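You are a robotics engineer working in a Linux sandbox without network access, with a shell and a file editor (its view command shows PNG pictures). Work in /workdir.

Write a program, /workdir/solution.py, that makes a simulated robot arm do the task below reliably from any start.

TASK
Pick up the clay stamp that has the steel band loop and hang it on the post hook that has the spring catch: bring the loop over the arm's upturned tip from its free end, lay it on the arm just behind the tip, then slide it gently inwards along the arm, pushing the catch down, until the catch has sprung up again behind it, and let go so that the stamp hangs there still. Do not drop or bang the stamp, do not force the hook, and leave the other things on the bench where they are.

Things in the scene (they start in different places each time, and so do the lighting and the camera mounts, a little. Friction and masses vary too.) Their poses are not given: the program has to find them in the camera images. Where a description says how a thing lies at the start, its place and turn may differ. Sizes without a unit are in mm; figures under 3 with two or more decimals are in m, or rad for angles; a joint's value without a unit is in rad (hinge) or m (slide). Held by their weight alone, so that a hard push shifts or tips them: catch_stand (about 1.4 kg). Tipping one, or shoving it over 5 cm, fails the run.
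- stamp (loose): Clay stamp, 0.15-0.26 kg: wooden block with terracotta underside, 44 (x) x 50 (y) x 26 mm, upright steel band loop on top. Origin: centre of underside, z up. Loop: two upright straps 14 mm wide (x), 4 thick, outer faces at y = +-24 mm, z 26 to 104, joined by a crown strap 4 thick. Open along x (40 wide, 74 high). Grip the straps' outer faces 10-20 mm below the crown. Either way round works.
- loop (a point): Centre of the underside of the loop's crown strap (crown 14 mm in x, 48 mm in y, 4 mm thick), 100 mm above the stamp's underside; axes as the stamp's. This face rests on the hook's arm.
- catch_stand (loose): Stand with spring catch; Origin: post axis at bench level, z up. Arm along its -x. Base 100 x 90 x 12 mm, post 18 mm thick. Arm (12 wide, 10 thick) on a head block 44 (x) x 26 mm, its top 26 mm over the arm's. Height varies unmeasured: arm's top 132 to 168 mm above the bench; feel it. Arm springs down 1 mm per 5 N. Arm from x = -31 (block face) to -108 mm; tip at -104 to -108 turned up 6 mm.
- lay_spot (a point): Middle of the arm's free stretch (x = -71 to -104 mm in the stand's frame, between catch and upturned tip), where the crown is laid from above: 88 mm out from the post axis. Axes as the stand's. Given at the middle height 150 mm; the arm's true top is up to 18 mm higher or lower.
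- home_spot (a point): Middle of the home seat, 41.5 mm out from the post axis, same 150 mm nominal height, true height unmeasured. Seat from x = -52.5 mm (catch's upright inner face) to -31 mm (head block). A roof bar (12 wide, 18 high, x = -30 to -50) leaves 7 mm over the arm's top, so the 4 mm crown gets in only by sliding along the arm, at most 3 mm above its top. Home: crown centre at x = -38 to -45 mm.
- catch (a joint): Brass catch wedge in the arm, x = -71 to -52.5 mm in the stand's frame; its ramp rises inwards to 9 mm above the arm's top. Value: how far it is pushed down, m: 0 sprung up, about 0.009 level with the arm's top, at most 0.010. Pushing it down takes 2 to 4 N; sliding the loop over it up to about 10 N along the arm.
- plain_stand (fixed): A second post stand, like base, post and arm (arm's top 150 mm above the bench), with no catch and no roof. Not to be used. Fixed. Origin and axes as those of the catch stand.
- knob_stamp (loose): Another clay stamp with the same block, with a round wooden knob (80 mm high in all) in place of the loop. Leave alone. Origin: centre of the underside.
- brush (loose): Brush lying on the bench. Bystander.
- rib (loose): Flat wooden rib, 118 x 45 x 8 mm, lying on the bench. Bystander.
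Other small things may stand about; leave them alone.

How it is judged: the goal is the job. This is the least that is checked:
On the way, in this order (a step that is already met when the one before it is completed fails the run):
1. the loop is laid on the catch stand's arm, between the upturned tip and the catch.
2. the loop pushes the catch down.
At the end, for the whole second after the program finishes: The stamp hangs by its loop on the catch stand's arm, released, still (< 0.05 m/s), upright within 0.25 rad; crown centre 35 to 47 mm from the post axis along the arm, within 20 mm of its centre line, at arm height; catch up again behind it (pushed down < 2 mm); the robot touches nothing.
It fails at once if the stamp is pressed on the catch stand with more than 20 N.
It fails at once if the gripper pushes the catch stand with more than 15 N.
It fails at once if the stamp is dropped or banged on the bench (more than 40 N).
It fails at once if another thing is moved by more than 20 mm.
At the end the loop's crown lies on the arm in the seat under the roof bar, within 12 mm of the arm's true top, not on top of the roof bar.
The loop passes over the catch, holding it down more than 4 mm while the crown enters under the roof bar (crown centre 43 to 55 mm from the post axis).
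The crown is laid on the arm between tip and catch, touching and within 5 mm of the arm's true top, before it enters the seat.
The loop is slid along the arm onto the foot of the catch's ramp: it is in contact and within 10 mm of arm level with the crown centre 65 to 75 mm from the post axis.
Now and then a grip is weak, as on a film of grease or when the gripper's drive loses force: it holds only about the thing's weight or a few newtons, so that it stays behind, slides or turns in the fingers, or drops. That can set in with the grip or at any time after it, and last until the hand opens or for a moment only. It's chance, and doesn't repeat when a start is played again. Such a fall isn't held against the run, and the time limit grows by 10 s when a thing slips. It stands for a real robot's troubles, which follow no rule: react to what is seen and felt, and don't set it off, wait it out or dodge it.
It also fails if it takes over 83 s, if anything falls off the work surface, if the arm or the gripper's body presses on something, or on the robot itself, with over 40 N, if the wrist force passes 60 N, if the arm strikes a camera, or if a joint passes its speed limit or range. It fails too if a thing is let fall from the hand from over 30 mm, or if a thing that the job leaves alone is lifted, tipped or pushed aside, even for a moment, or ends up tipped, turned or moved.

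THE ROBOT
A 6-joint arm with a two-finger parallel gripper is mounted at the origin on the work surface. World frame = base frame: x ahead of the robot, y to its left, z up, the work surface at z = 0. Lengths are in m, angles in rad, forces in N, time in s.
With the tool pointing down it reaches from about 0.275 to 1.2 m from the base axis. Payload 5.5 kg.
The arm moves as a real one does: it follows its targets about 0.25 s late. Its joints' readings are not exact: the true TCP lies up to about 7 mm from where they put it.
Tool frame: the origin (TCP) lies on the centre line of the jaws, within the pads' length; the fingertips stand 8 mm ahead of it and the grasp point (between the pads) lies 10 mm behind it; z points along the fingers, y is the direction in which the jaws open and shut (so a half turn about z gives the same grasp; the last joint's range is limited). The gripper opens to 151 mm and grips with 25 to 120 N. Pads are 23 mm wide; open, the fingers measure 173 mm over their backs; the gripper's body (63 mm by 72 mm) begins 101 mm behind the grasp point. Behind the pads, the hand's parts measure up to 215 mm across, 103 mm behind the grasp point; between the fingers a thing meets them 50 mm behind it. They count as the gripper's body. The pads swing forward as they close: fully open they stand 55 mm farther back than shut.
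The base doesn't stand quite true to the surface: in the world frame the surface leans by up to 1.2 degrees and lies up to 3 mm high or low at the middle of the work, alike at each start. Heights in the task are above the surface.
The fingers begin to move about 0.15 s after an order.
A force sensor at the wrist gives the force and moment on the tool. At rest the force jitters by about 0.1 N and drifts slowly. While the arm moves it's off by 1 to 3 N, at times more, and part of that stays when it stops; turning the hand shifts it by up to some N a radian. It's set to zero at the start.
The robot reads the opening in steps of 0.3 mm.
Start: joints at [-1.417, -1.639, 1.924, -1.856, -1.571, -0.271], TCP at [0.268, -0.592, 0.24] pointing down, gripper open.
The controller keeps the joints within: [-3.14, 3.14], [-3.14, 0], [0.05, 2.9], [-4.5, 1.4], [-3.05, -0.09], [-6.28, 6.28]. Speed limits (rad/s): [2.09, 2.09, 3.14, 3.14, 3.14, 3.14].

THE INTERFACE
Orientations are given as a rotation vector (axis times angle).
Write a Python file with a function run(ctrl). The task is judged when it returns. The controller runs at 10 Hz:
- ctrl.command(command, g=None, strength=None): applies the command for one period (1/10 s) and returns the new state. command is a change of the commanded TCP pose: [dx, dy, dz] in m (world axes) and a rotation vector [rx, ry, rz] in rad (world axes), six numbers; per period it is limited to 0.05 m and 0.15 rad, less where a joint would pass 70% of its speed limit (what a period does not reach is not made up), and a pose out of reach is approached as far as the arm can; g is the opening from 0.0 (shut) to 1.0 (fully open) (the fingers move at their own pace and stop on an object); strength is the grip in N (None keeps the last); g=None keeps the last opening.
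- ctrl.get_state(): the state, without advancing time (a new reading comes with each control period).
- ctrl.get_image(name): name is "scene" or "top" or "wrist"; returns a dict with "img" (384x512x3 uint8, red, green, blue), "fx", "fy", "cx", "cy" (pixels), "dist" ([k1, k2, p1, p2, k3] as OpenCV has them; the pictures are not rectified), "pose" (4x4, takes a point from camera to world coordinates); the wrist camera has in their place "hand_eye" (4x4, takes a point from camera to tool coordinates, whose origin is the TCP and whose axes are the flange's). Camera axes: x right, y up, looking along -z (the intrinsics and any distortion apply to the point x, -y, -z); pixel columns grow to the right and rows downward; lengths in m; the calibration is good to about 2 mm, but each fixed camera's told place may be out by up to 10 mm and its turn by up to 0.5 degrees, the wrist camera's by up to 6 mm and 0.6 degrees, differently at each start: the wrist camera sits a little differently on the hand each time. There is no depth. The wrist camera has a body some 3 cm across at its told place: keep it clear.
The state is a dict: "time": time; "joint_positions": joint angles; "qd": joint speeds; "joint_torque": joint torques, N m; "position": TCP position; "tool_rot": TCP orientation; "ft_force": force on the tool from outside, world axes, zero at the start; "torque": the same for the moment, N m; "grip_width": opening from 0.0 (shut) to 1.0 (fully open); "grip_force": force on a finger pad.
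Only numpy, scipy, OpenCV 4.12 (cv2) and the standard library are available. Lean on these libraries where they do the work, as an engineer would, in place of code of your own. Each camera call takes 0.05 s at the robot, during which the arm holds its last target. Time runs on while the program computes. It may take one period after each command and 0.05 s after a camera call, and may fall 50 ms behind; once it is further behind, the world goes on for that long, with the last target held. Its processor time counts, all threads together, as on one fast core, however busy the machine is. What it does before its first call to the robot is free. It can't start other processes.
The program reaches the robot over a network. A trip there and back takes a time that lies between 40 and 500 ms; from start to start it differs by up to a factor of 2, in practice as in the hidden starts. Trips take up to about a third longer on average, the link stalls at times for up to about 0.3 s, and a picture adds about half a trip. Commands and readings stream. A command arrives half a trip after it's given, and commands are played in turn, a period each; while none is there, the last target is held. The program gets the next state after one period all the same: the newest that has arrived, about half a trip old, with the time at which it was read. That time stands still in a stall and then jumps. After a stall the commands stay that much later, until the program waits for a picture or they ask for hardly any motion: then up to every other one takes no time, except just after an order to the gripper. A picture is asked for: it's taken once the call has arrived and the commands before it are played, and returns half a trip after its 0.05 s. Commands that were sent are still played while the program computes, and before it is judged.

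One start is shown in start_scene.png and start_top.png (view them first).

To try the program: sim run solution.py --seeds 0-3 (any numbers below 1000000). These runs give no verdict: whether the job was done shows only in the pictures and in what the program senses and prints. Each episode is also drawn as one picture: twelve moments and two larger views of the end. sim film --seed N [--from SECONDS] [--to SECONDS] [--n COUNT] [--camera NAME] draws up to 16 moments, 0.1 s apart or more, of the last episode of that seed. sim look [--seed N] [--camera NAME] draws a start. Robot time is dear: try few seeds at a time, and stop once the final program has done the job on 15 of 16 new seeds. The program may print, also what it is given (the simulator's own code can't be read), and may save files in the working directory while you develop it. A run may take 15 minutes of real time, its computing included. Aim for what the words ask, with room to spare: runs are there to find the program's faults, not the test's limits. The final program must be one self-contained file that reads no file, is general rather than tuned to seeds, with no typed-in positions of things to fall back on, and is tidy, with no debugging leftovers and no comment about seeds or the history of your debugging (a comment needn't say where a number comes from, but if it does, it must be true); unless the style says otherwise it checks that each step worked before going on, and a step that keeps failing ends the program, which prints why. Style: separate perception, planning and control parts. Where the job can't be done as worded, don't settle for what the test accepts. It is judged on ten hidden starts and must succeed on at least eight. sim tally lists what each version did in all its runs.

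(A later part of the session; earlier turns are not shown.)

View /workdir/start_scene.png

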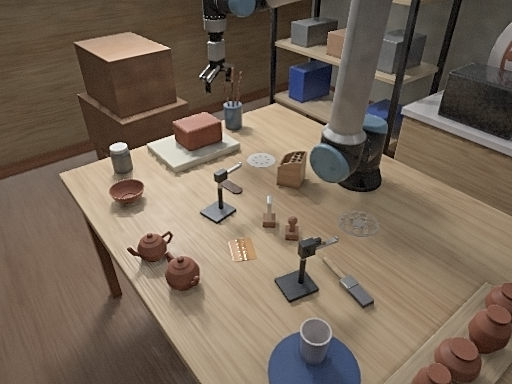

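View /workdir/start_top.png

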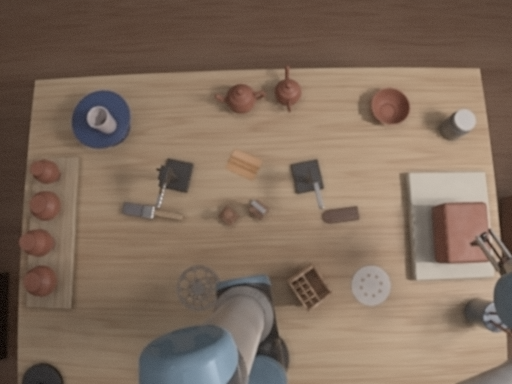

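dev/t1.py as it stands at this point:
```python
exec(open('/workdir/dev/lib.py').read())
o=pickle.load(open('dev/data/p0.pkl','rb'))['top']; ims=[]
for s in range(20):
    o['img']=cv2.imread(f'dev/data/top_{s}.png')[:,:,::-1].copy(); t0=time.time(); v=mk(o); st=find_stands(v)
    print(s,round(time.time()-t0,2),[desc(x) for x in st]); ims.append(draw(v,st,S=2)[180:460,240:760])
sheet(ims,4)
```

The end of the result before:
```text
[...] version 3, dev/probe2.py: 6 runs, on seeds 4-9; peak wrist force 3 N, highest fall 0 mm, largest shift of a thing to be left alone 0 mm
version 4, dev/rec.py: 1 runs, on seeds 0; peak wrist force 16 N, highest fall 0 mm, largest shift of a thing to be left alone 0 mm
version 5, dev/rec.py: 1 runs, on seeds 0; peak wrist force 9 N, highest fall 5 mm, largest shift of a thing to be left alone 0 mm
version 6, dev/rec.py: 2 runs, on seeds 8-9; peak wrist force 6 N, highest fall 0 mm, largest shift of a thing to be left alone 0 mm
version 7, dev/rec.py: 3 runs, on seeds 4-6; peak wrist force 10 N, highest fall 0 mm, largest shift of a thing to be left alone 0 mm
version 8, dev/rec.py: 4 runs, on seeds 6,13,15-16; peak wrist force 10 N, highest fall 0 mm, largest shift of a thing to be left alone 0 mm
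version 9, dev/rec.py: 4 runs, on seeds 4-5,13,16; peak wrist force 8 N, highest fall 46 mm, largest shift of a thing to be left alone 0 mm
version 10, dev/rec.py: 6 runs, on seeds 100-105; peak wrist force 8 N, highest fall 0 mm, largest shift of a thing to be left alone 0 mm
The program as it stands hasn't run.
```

```bash
cd /workdir && sed -n 258,325p dev/p1_perc.py; ls pics | tail -20
```

View /workdir/pics/film_30_103.png

```text
                angle = np.pi * k / self.DIRECTIONS
                c, s = float(np.cos(angle)), float(np.sin(angle))
                across = np.abs(xx * c * c + xy * (2 * c * s) + yy * s * s)
                edge = (np.sqrt(across) - np.sqrt(np.abs(xx + yy - across))).clip(0) ** 2
                evidence = edge / (edge + self.HALF_CONTRAST ** 2) * (1 - self.blocked)
                layer[1:-1, 1:-1] = cv2.GaussianBlur(evidence, (0, 0), 0.8)[1:-1, 1:-1]
        turn = np.arctan2(normals[:, 1], normals[:, 0]) / np.pi * self.DIRECTIONS
        _, height, width = self._oriented.shape
        column = (pixels[..., 0] + 0.5).astype(np.int32).clip(0, width - 1)
        row = (pixels[..., 1] + 0.5).astype(np.int32).clip(0, height - 1)
        layer = np.rint(turn).astype(np.int32) % self.DIRECTIONS
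        return self._oriented.take((layer * height + row) * width + column)


def span(reach, step):
    count = int(round(reach / step))
    return np.arange(-count, count + 1) * step


def grid(x, y, z=(0.0,)):
    return np.array(list(itertools.product(x, y, z)))


def search(guesses, views, shifts, others=()):
    """The best of the guessed things, each tried at all the given world shifts."""
    best = replace(guesses[0], score=0.0)
    for guess in guesses:
        scores, total = np.zeros(len(shifts)), 1e-9
        for view in views:
            _, points, pixels, normals, weights, sure = guess.edges(view, others)
            slopes = np.float32([view.project(points + MM * axis) - pixels for axis in np.eye(3)]) / MM
            trials = np.float32(pixels) + np.tensordot(np.float32(shifts), slopes, 1)
            scores += view.support(trials, normals) @ np.float32(weights)
            total += weights @ sure
        k = scores.argmax()
        if scores[k] / total > best.score:
            best = replace(guess, pose=moved(guess.pose, shifts[k]), score=scores[k] / total)
    return best


def turned(thing, yaws, lifts=None):
    """Copies of a thing, turned about its z axis and with these lifts."""
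    return [replace(thing, pose=thing.pose @ upright([0, 0, 0], yaw), lift=lift)
            for yaw in yaws for lift in ([thing.lift] if lifts is None else lifts)]


def nearest_edges(view, pixels, normals, reach):
    """Offset along each normal to the best edge within reach, and its evidence from 0 to 1."""
    offsets = span(reach + 0.5, 0.25)
    profile = view.contrast(pixels[:, None] + offsets[:, None] * normals[:, None], normals[:, None])
    profile = ndimage.gaussian_filter1d(profile, 1.5, axis=1, mode="nearest")
    left, middle, right = profile[:, :-2], profile[:, 1:-1], profile[:, 2:]
    evidence = middle ** 2 / (middle ** 2 + view.HALF_CONTRAST ** 2) * ((middle > left) & (middle >= right))
    pick = np.arange(len(pixels)), (evidence * np.exp(-0.5 * (offsets[1:-1] / reach) ** 2)).argmax(1)
    bend = np.minimum(left[pick] - 2 * middle[pick] + right[pick], -1e-6)
    fraction = (0.5 * (left[pick] - right[pick]) / bend).clip(-0.5, 0.5)
    return offsets[1:-1][pick[1]] + 0.25 * fraction, evidence[pick]


def refine(thing, views, slack, others=(), pivot=(0, 0, 0), prior=None):
    """Fits a thing's edges to the pictures by reweighted least squares.

    `slack` is how far x, y, z, the turns about these axes through `pivot`, and the lift
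    are expected to stray from `prior` (by default the thing as given), in the thing's frame.
    The score is the amount of edge found where it belongs, relative to the sure edges in sight.
    """
    pixel_noise = 1.5       # large, because neighbouring edge points err together
    prior = prior or thing
film_24_4.png
film_24_5.png
film_30_100.png
film_30_101.png
film_30_102.png
film_30_103.png
film_30_104.png
film_30_105.png
film_3_0.png
film_3_1.png
film_9_4.png
film_9_5.png
film_9_6.png
film_9_7.png
film_9_8.png
film_9_9.png
part_0_0.png
part_1_0.png
part_2_13.png
part_3_16.png
```

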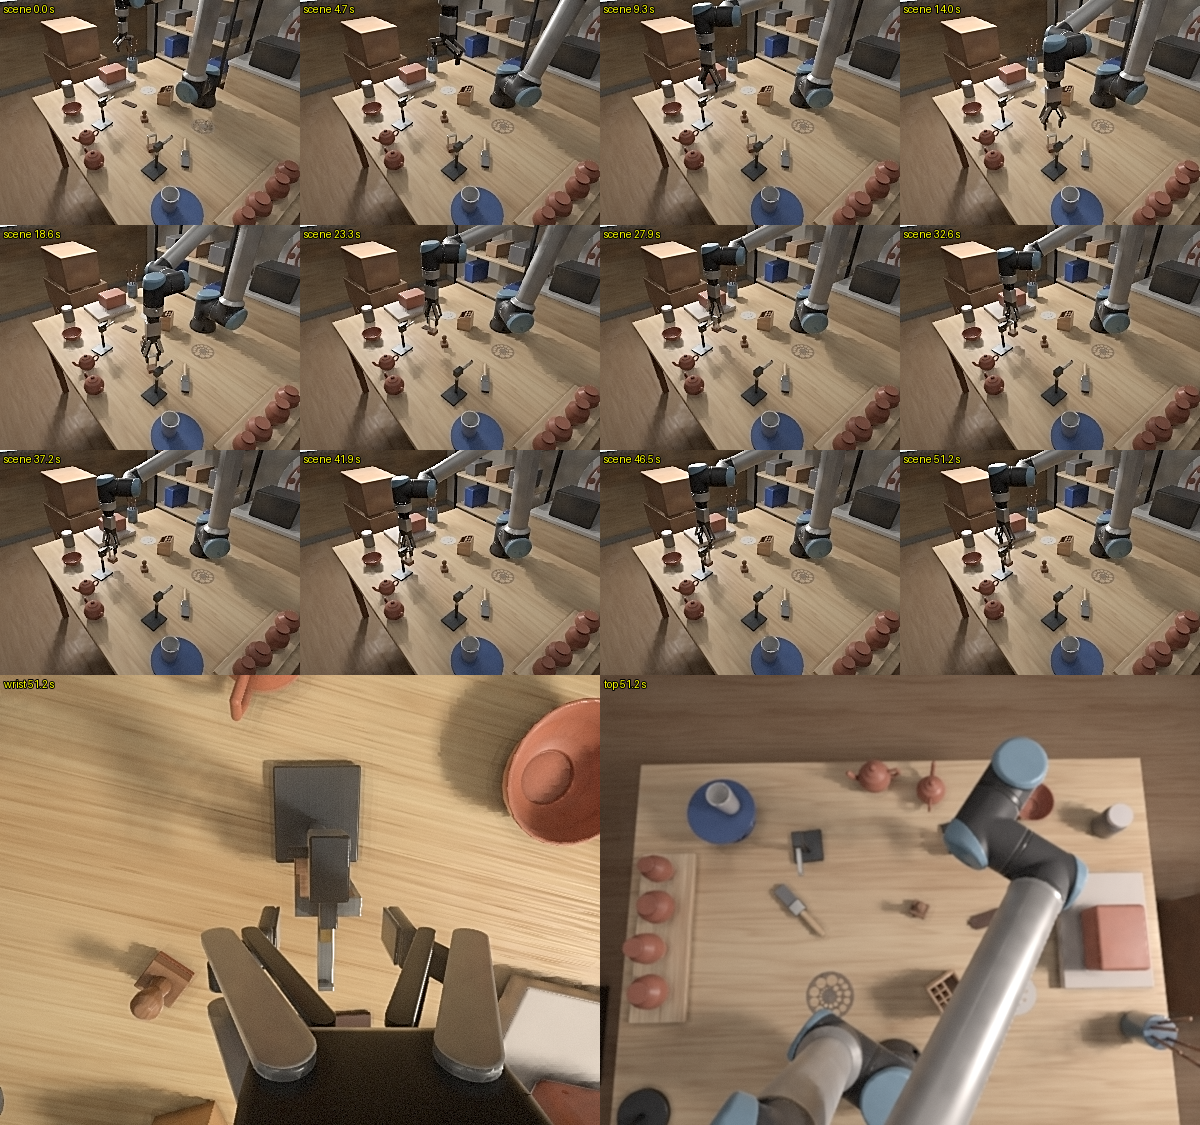

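```bash
cd /workdir && cat > dev/t12.py <<'E'
import sys
exec(open('/workdir/dev/lib.py').read())
ims=[]
for n in sys.argv[1:]:
    shots,V,o,st=load(n)
    cl=[s['state']['time'] for s in shots if abs(s['state']['position'][2]-0.23)<0.006 and s['state']['grip_width']>.9 and np.abs(s['state']['qd']).max()<.015 and s['state']['time']>3][:2]
    vs=[V(t) for t in cl]
    r=sorted([fit_rough_stand(s,o) for s in find_stands(mk(shots[0]))],key=lambda s:-catch_evidence(s,[o]))[0]
    print(n,'rough',desc(r)); print('   fine',desc(st[0]),'top %.1f'%(st[0].on_arm(LAY_X)[2]*1e3))
    for v in vs: ims.append(draw(v,[st[0]],crop=(st[0].at(-.02,0,.08),190,190),S=3))
sheet(ims[:8],4)
E
OMP_NUM_THREADS=1 python3 dev/t12.py 0.3247_0 0.3377_0 0.3328_0 0.3180_0 0.3171_0 0.3129_0 0.3257_1 0.3054_0 0.3154_0 0.3409_1 0.3374_0 0.3186_0 0.3400_0 0.3153_0 0.3136_0
```

View /workdir/dev/v.png

```text
0.3247_0 rough [ 684.9 -215.7   -0. ] rpy [ 0.  0. 15.] lift -3.1 s 0.46
   fine [ 685.1 -218.    10.4] rpy [-0.8  0.4 14.5] lift -12.8 s 0.42 top 148.3
0.3377_0 rough [644.8 204.9   0.2] rpy [ -0.   -0.  -14.9] lift 21.1 s 0.52
   fine [645.8 208.3  -4.7] rpy [ -1.1  -0.1 -15.1] lift 12.9 s 0.49 top 158.1
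0.3328_0 rough [571.3 247.5   0.3] rpy [  0.   -0.  -18.5] lift -3.2 s 0.44
   fine [571.6 250.7  -4.5] rpy [ -1.   -0.  -18.7] lift -10.5 s 0.40 top 135.0
0.3180_0 rough [ 545.  -153.7    0.2] rpy [0.  0.  4.1] lift -5.5 s 0.55
   fine [ 544.2 -157.4    0.1] rpy [-0.8  0.6  3.9] lift -9.3 s 0.51 top 141.7
0.3171_0 rough [557.3 198.1  -0.1] rpy [-0.  -0.  -8.1] lift -0.3 s 0.57
   fine [558.4 202.4  -3.5] rpy [-0.9  0.2 -8.1] lift -7.3 s 0.51 top 139.5
0.3129_0 rough [562.2 211.9   0. ] rpy [-0.  -0.   0.5] lift -1.1 s 0.56
   fine [563.5 214.6  -3. ] rpy [-0.5  0.2  0.5] lift -6.4 s 0.50 top 140.9
0.3257_1 rough [618.6 306.7   0.1] rpy [ -0.    0.  -19.7] lift 21.0 s 0.50
   fine [620.1 306.9  -4.3] rpy [ -0.4   0.3 -19.5] lift 16.0 s 0.48 top 162.1
0.3054_0 rough [594.4 128.    0.1] rpy [  0.   -0.  -16.5] lift 9.8 s 0.60
   fine [596.5 129.5  -3.4] rpy [ -0.7   0.2 -16.8] lift 2.2 s 0.49 top 149.1
0.3154_0 rough [ 630.2 -303.7    0.3] rpy [-0.   0.  -8.4] lift 18.2 s 0.53
   fine [ 629.2 -306.3    1. ] rpy [-1.   0.2 -8.7] lift 19.5 s 0.54 top 170.7
0.3409_1 rough [629.5 125.7   0.2] rpy [ 0.   0.  -5.2] lift -6.5 s 0.50
   fine [630.9 127.7  -4.4] rpy [-0.5  0.4 -5. ] lift -12.1 s 0.50 top 134.0
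0.3374_0 rough [599.7 262.3  -0.2] rpy [-0.  -0.  11.5] lift 6.7 s 0.55
   fine [600.5 268.1  -5.9] rpy [-0.7  0.4 11.6] lift 1.5 s 0.53 top 146.2
0.3186_0 rough [ 689.7 -220.9    0.3] rpy [-0.  -0.  11.5] lift -4.5 s 0.52
   fine [ 688.1 -222.2   -1.5] rpy [-0.8  0.1 11.3] lift 0.2 s 0.46 top 148.9
0.3400_0 rough [ 530.3 -173.6    0.5] rpy [ 0.  -0.  -9.8] lift 15.3 s 0.58
   fine [ 527.7 -174.3    1. ] rpy [-1.2 -0.1 -9.5] lift 20.1 s 0.52 top 170.9
0.3153_0 rough [605.4 338.5   0.1] rpy [ -0.    0.  -18.3] lift 23.7 s 0.48
   fine [608.  341.3  -4.9] rpy [ -0.7   0.6 -18.3] lift 16.9 s 0.47 top 162.9
0.3136_0 rough [ 553.9 -329.4    0.2] rpy [-0.   0.  -6.1] lift 11.9 s 0.44
   fine [ 553.1 -331.8    1. ] rpy [-1.1  0.3 -6.1] lift 13.1 s 0.46 top 164.5
```

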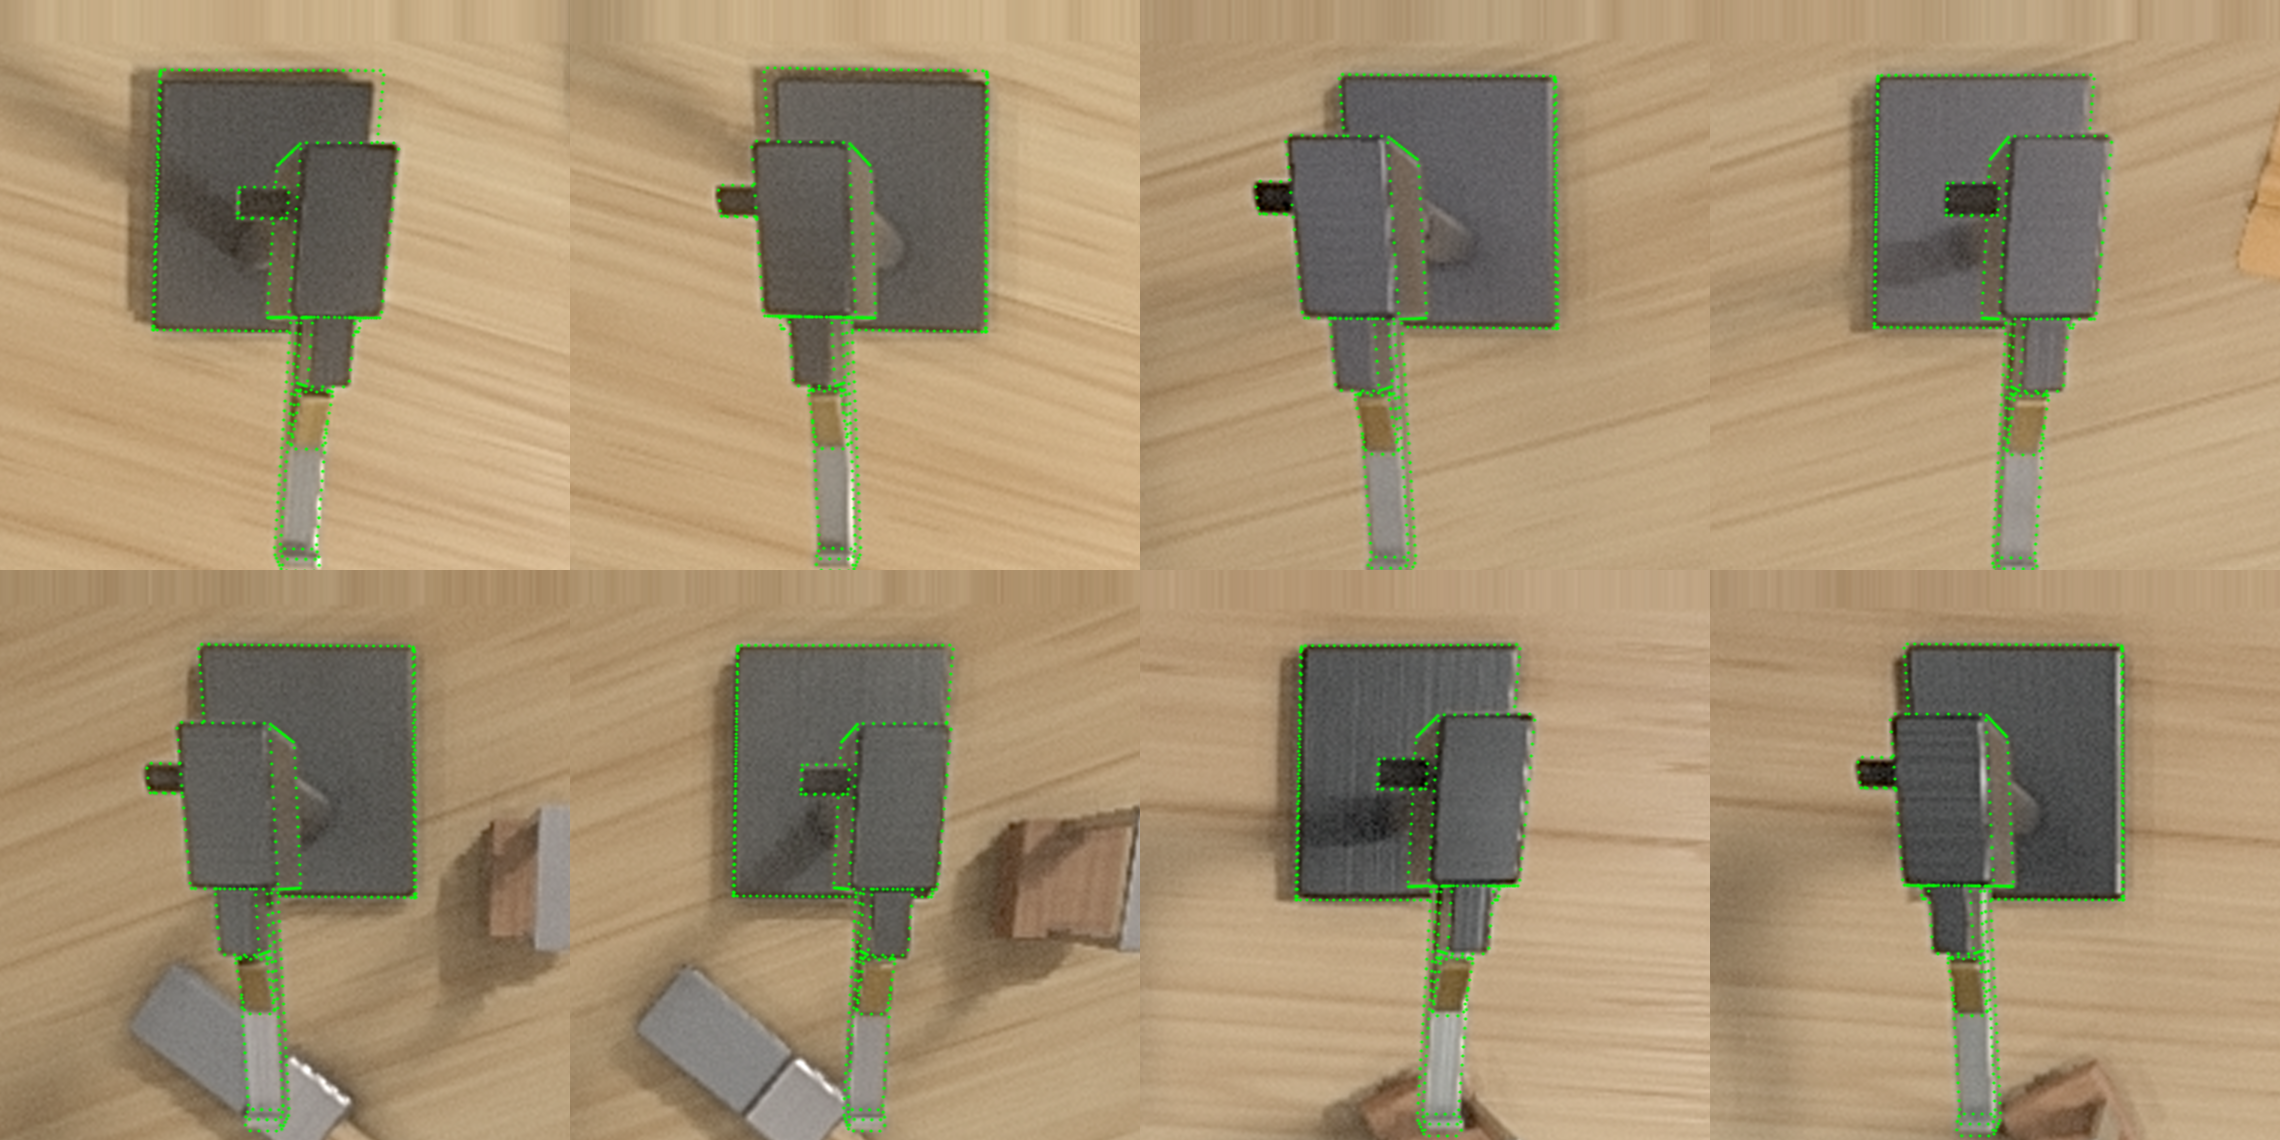

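```bash
cd /workdir && cat > dev/t13.py <<'E'
import sys
exec(open('/workdir/dev/lib.py').read())
for n in sys.argv[1:]:
    shots,V,o,st=load(n)
    cl=[s['state']['time'] for s in shots if abs(s['state']['position'][2]-0.23)<0.006 and s['state']['grip_width']>.9 and np.abs(s['state']['qd']).max()<.015 and s['state']['time']>3][:2]
    vs=[V(t) for t in cl]
    s=st[0]; print(n,desc(s))
    for z in (-0.006,0,0.006):
        t0=time.time()
        dz=z-s.at()[2]
        g=replace(s,pose=s.pose@pose_of([0,0,dz]),lift=s.lift-dz)
        level = replace(g, pose=upright(g.at(), yaw_of(g.pose)))
        r=refine(g,vs,[0.01, 0.01, 0.008, 0.015, 0.012, 0.1, 0.02],prior=level)
        print('    ',z,desc(r),'top %.1f'%(r.on_arm(LAY_X)[2]*1e3),'%.3f'%(time.time()-t0))
E
OMP_NUM_THREADS=1 python3 dev/t13.py 0.3247_0 0.3377_0 0.3328_0 0.3180_0 0.3171_0 0.3129_0 0.3257_1  0.3154_0 0.3186_0 0.3136_0
```

```text
0.3247_0 [ 685.1 -218.    10.4] rpy [-0.8  0.4 14.5] lift -12.8 s 0.42
     -0.006 [ 684.6 -218.3   -4.3] rpy [-0.8  0.6 14.4] lift 2.0 s 0.41 top 148.5 0.048
     0 [ 684.6 -218.2   -2.3] rpy [-0.7  0.6 14.5] lift -0.1 s 0.40 top 148.5 0.047
     0.006 [ 685.  -218.1   11.1] rpy [-0.8  0.5 14.4] lift -13.5 s 0.42 top 148.3 0.047
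0.3377_0 [645.8 208.3  -4.7] rpy [ -1.1  -0.1 -15.1] lift 12.9 s 0.49
     -0.006 [645.8 208.2  -5. ] rpy [ -1.1  -0.1 -15.1] lift 13.2 s 0.49 top 158.0 0.049
     0 [645.7 208.2  -4.3] rpy [ -1.1  -0.  -15.1] lift 12.4 s 0.49 top 158.1 0.048
     0.006 [645.6 208.2  -3.6] rpy [ -1.1  -0.  -15.1] lift 11.7 s 0.48 top 158.1 0.046
0.3328_0 [571.6 250.7  -4.5] rpy [ -1.   -0.  -18.7] lift -10.5 s 0.40
     -0.006 [571.6 250.7  -4.6] rpy [ -1.   -0.  -18.7] lift -10.3 s 0.40 top 135.0 0.049
     0 [571.4 250.7  -3.6] rpy [ -1.    0.  -18.7] lift -11.4 s 0.40 top 135.1 0.048
     0.006 [571.2 250.7  -2.4] rpy [ -1.    0.1 -18.7] lift -12.6 s 0.40 top 135.2 0.050
0.3180_0 [ 544.2 -157.4    0.1] rpy [-0.8  0.6  3.9] lift -9.3 s 0.51
     -0.006 [ 544.3 -157.5   -0.5] rpy [-0.8  0.6  3.9] lift -8.8 s 0.51 top 141.6 0.051
     0 [ 544.1 -157.5    0.3] rpy [-0.8  0.6  3.9] lift -9.6 s 0.51 top 141.7 0.049
     0.006 [ 544.  -157.4    1. ] rpy [-0.8  0.7  3.9] lift -10.4 s 0.51 top 141.7 0.050
0.3171_0 [558.4 202.4  -3.5] rpy [-0.9  0.2 -8.1] lift -7.3 s 0.51
     -0.006 [558.4 202.3  -3.5] rpy [-0.9  0.2 -8.1] lift -7.3 s 0.51 top 139.5 0.053
     0 [558.3 202.3  -2.8] rpy [-0.9  0.2 -8.1] lift -8.0 s 0.49 top 139.5 0.050
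     0.006 [558.2 202.4  -2.1] rpy [-0.9  0.2 -8.1] lift -8.7 s 0.49 top 139.5 0.049
0.3129_0 [563.5 214.6  -3. ] rpy [-0.5  0.2  0.5] lift -6.4 s 0.50
     -0.006 [563.6 214.6  -3.3] rpy [-0.5  0.2  0.5] lift -6.1 s 0.50 top 140.9 0.054
     0 [563.5 214.5  -2.6] rpy [-0.6  0.3  0.5] lift -6.9 s 0.50 top 140.9 0.052
     0.006 [563.3 214.4  -1.5] rpy [-0.6  0.3  0.5] lift -8.0 s 0.50 top 141.0 0.053
0.3257_1 [620.1 306.9  -4.3] rpy [ -0.4   0.3 -19.5] lift 16.0 s 0.48
     -0.006 [620.1 306.9  -4.3] rpy [ -0.4   0.3 -19.5] lift 16.0 s 0.48 top 162.1 0.048
     0 [619.9 306.9  -3.4] rpy [ -0.4   0.3 -19.5] lift 15.1 s 0.48 top 162.1 0.048
     0.006 [619.8 306.9  -2.4] rpy [ -0.4   0.3 -19.5] lift 14.1 s 0.47 top 162.2 0.047
0.3154_0 [ 629.2 -306.3    1. ] rpy [-1.   0.2 -8.7] lift 19.5 s 0.54
     -0.006 [ 629.3 -306.3    0.2] rpy [-1.   0.1 -8.7] lift 20.3 s 0.54 top 170.7 0.055
     0 [ 629.2 -306.3    0.9] rpy [-1.   0.2 -8.7] lift 19.6 s 0.54 top 170.7 0.053
     0.006 [ 629.2 -306.2    1.6] rpy [-1.   0.2 -8.7] lift 18.8 s 0.54 top 170.7 0.050
0.3186_0 [ 688.1 -222.2   -1.5] rpy [-0.8  0.1 11.3] lift 0.2 s 0.46
     -0.006 [ 688.1 -222.2   -1.8] rpy [-0.8  0.1 11.3] lift 0.6 s 0.46 top 148.9 0.048
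     0 [ 688.1 -222.2   -1.3] rpy [-0.8  0.1 11.3] lift 0.0 s 0.46 top 148.9 0.048
     0.006 [ 688.  -222.2   -0.7] rpy [-0.8  0.1 11.3] lift -0.6 s 0.46 top 148.9 0.051
0.3136_0 [ 553.1 -331.8    1. ] rpy [-1.1  0.3 -6.1] lift 13.1 s 0.46
     -0.006 [ 553.  -331.8    1. ] rpy [-1.1  0.3 -6.2] lift 13.2 s 0.46 top 164.7 0.050
     0 [ 552.9 -331.7    2.2] rpy [-1.1  0.4 -6.2] lift 12.0 s 0.46 top 164.7 0.048
     0.006 [ 552.8 -331.7    3.3] rpy [-1.1  0.4 -6.2] lift 10.9 s 0.46 top 164.8 0.049
```

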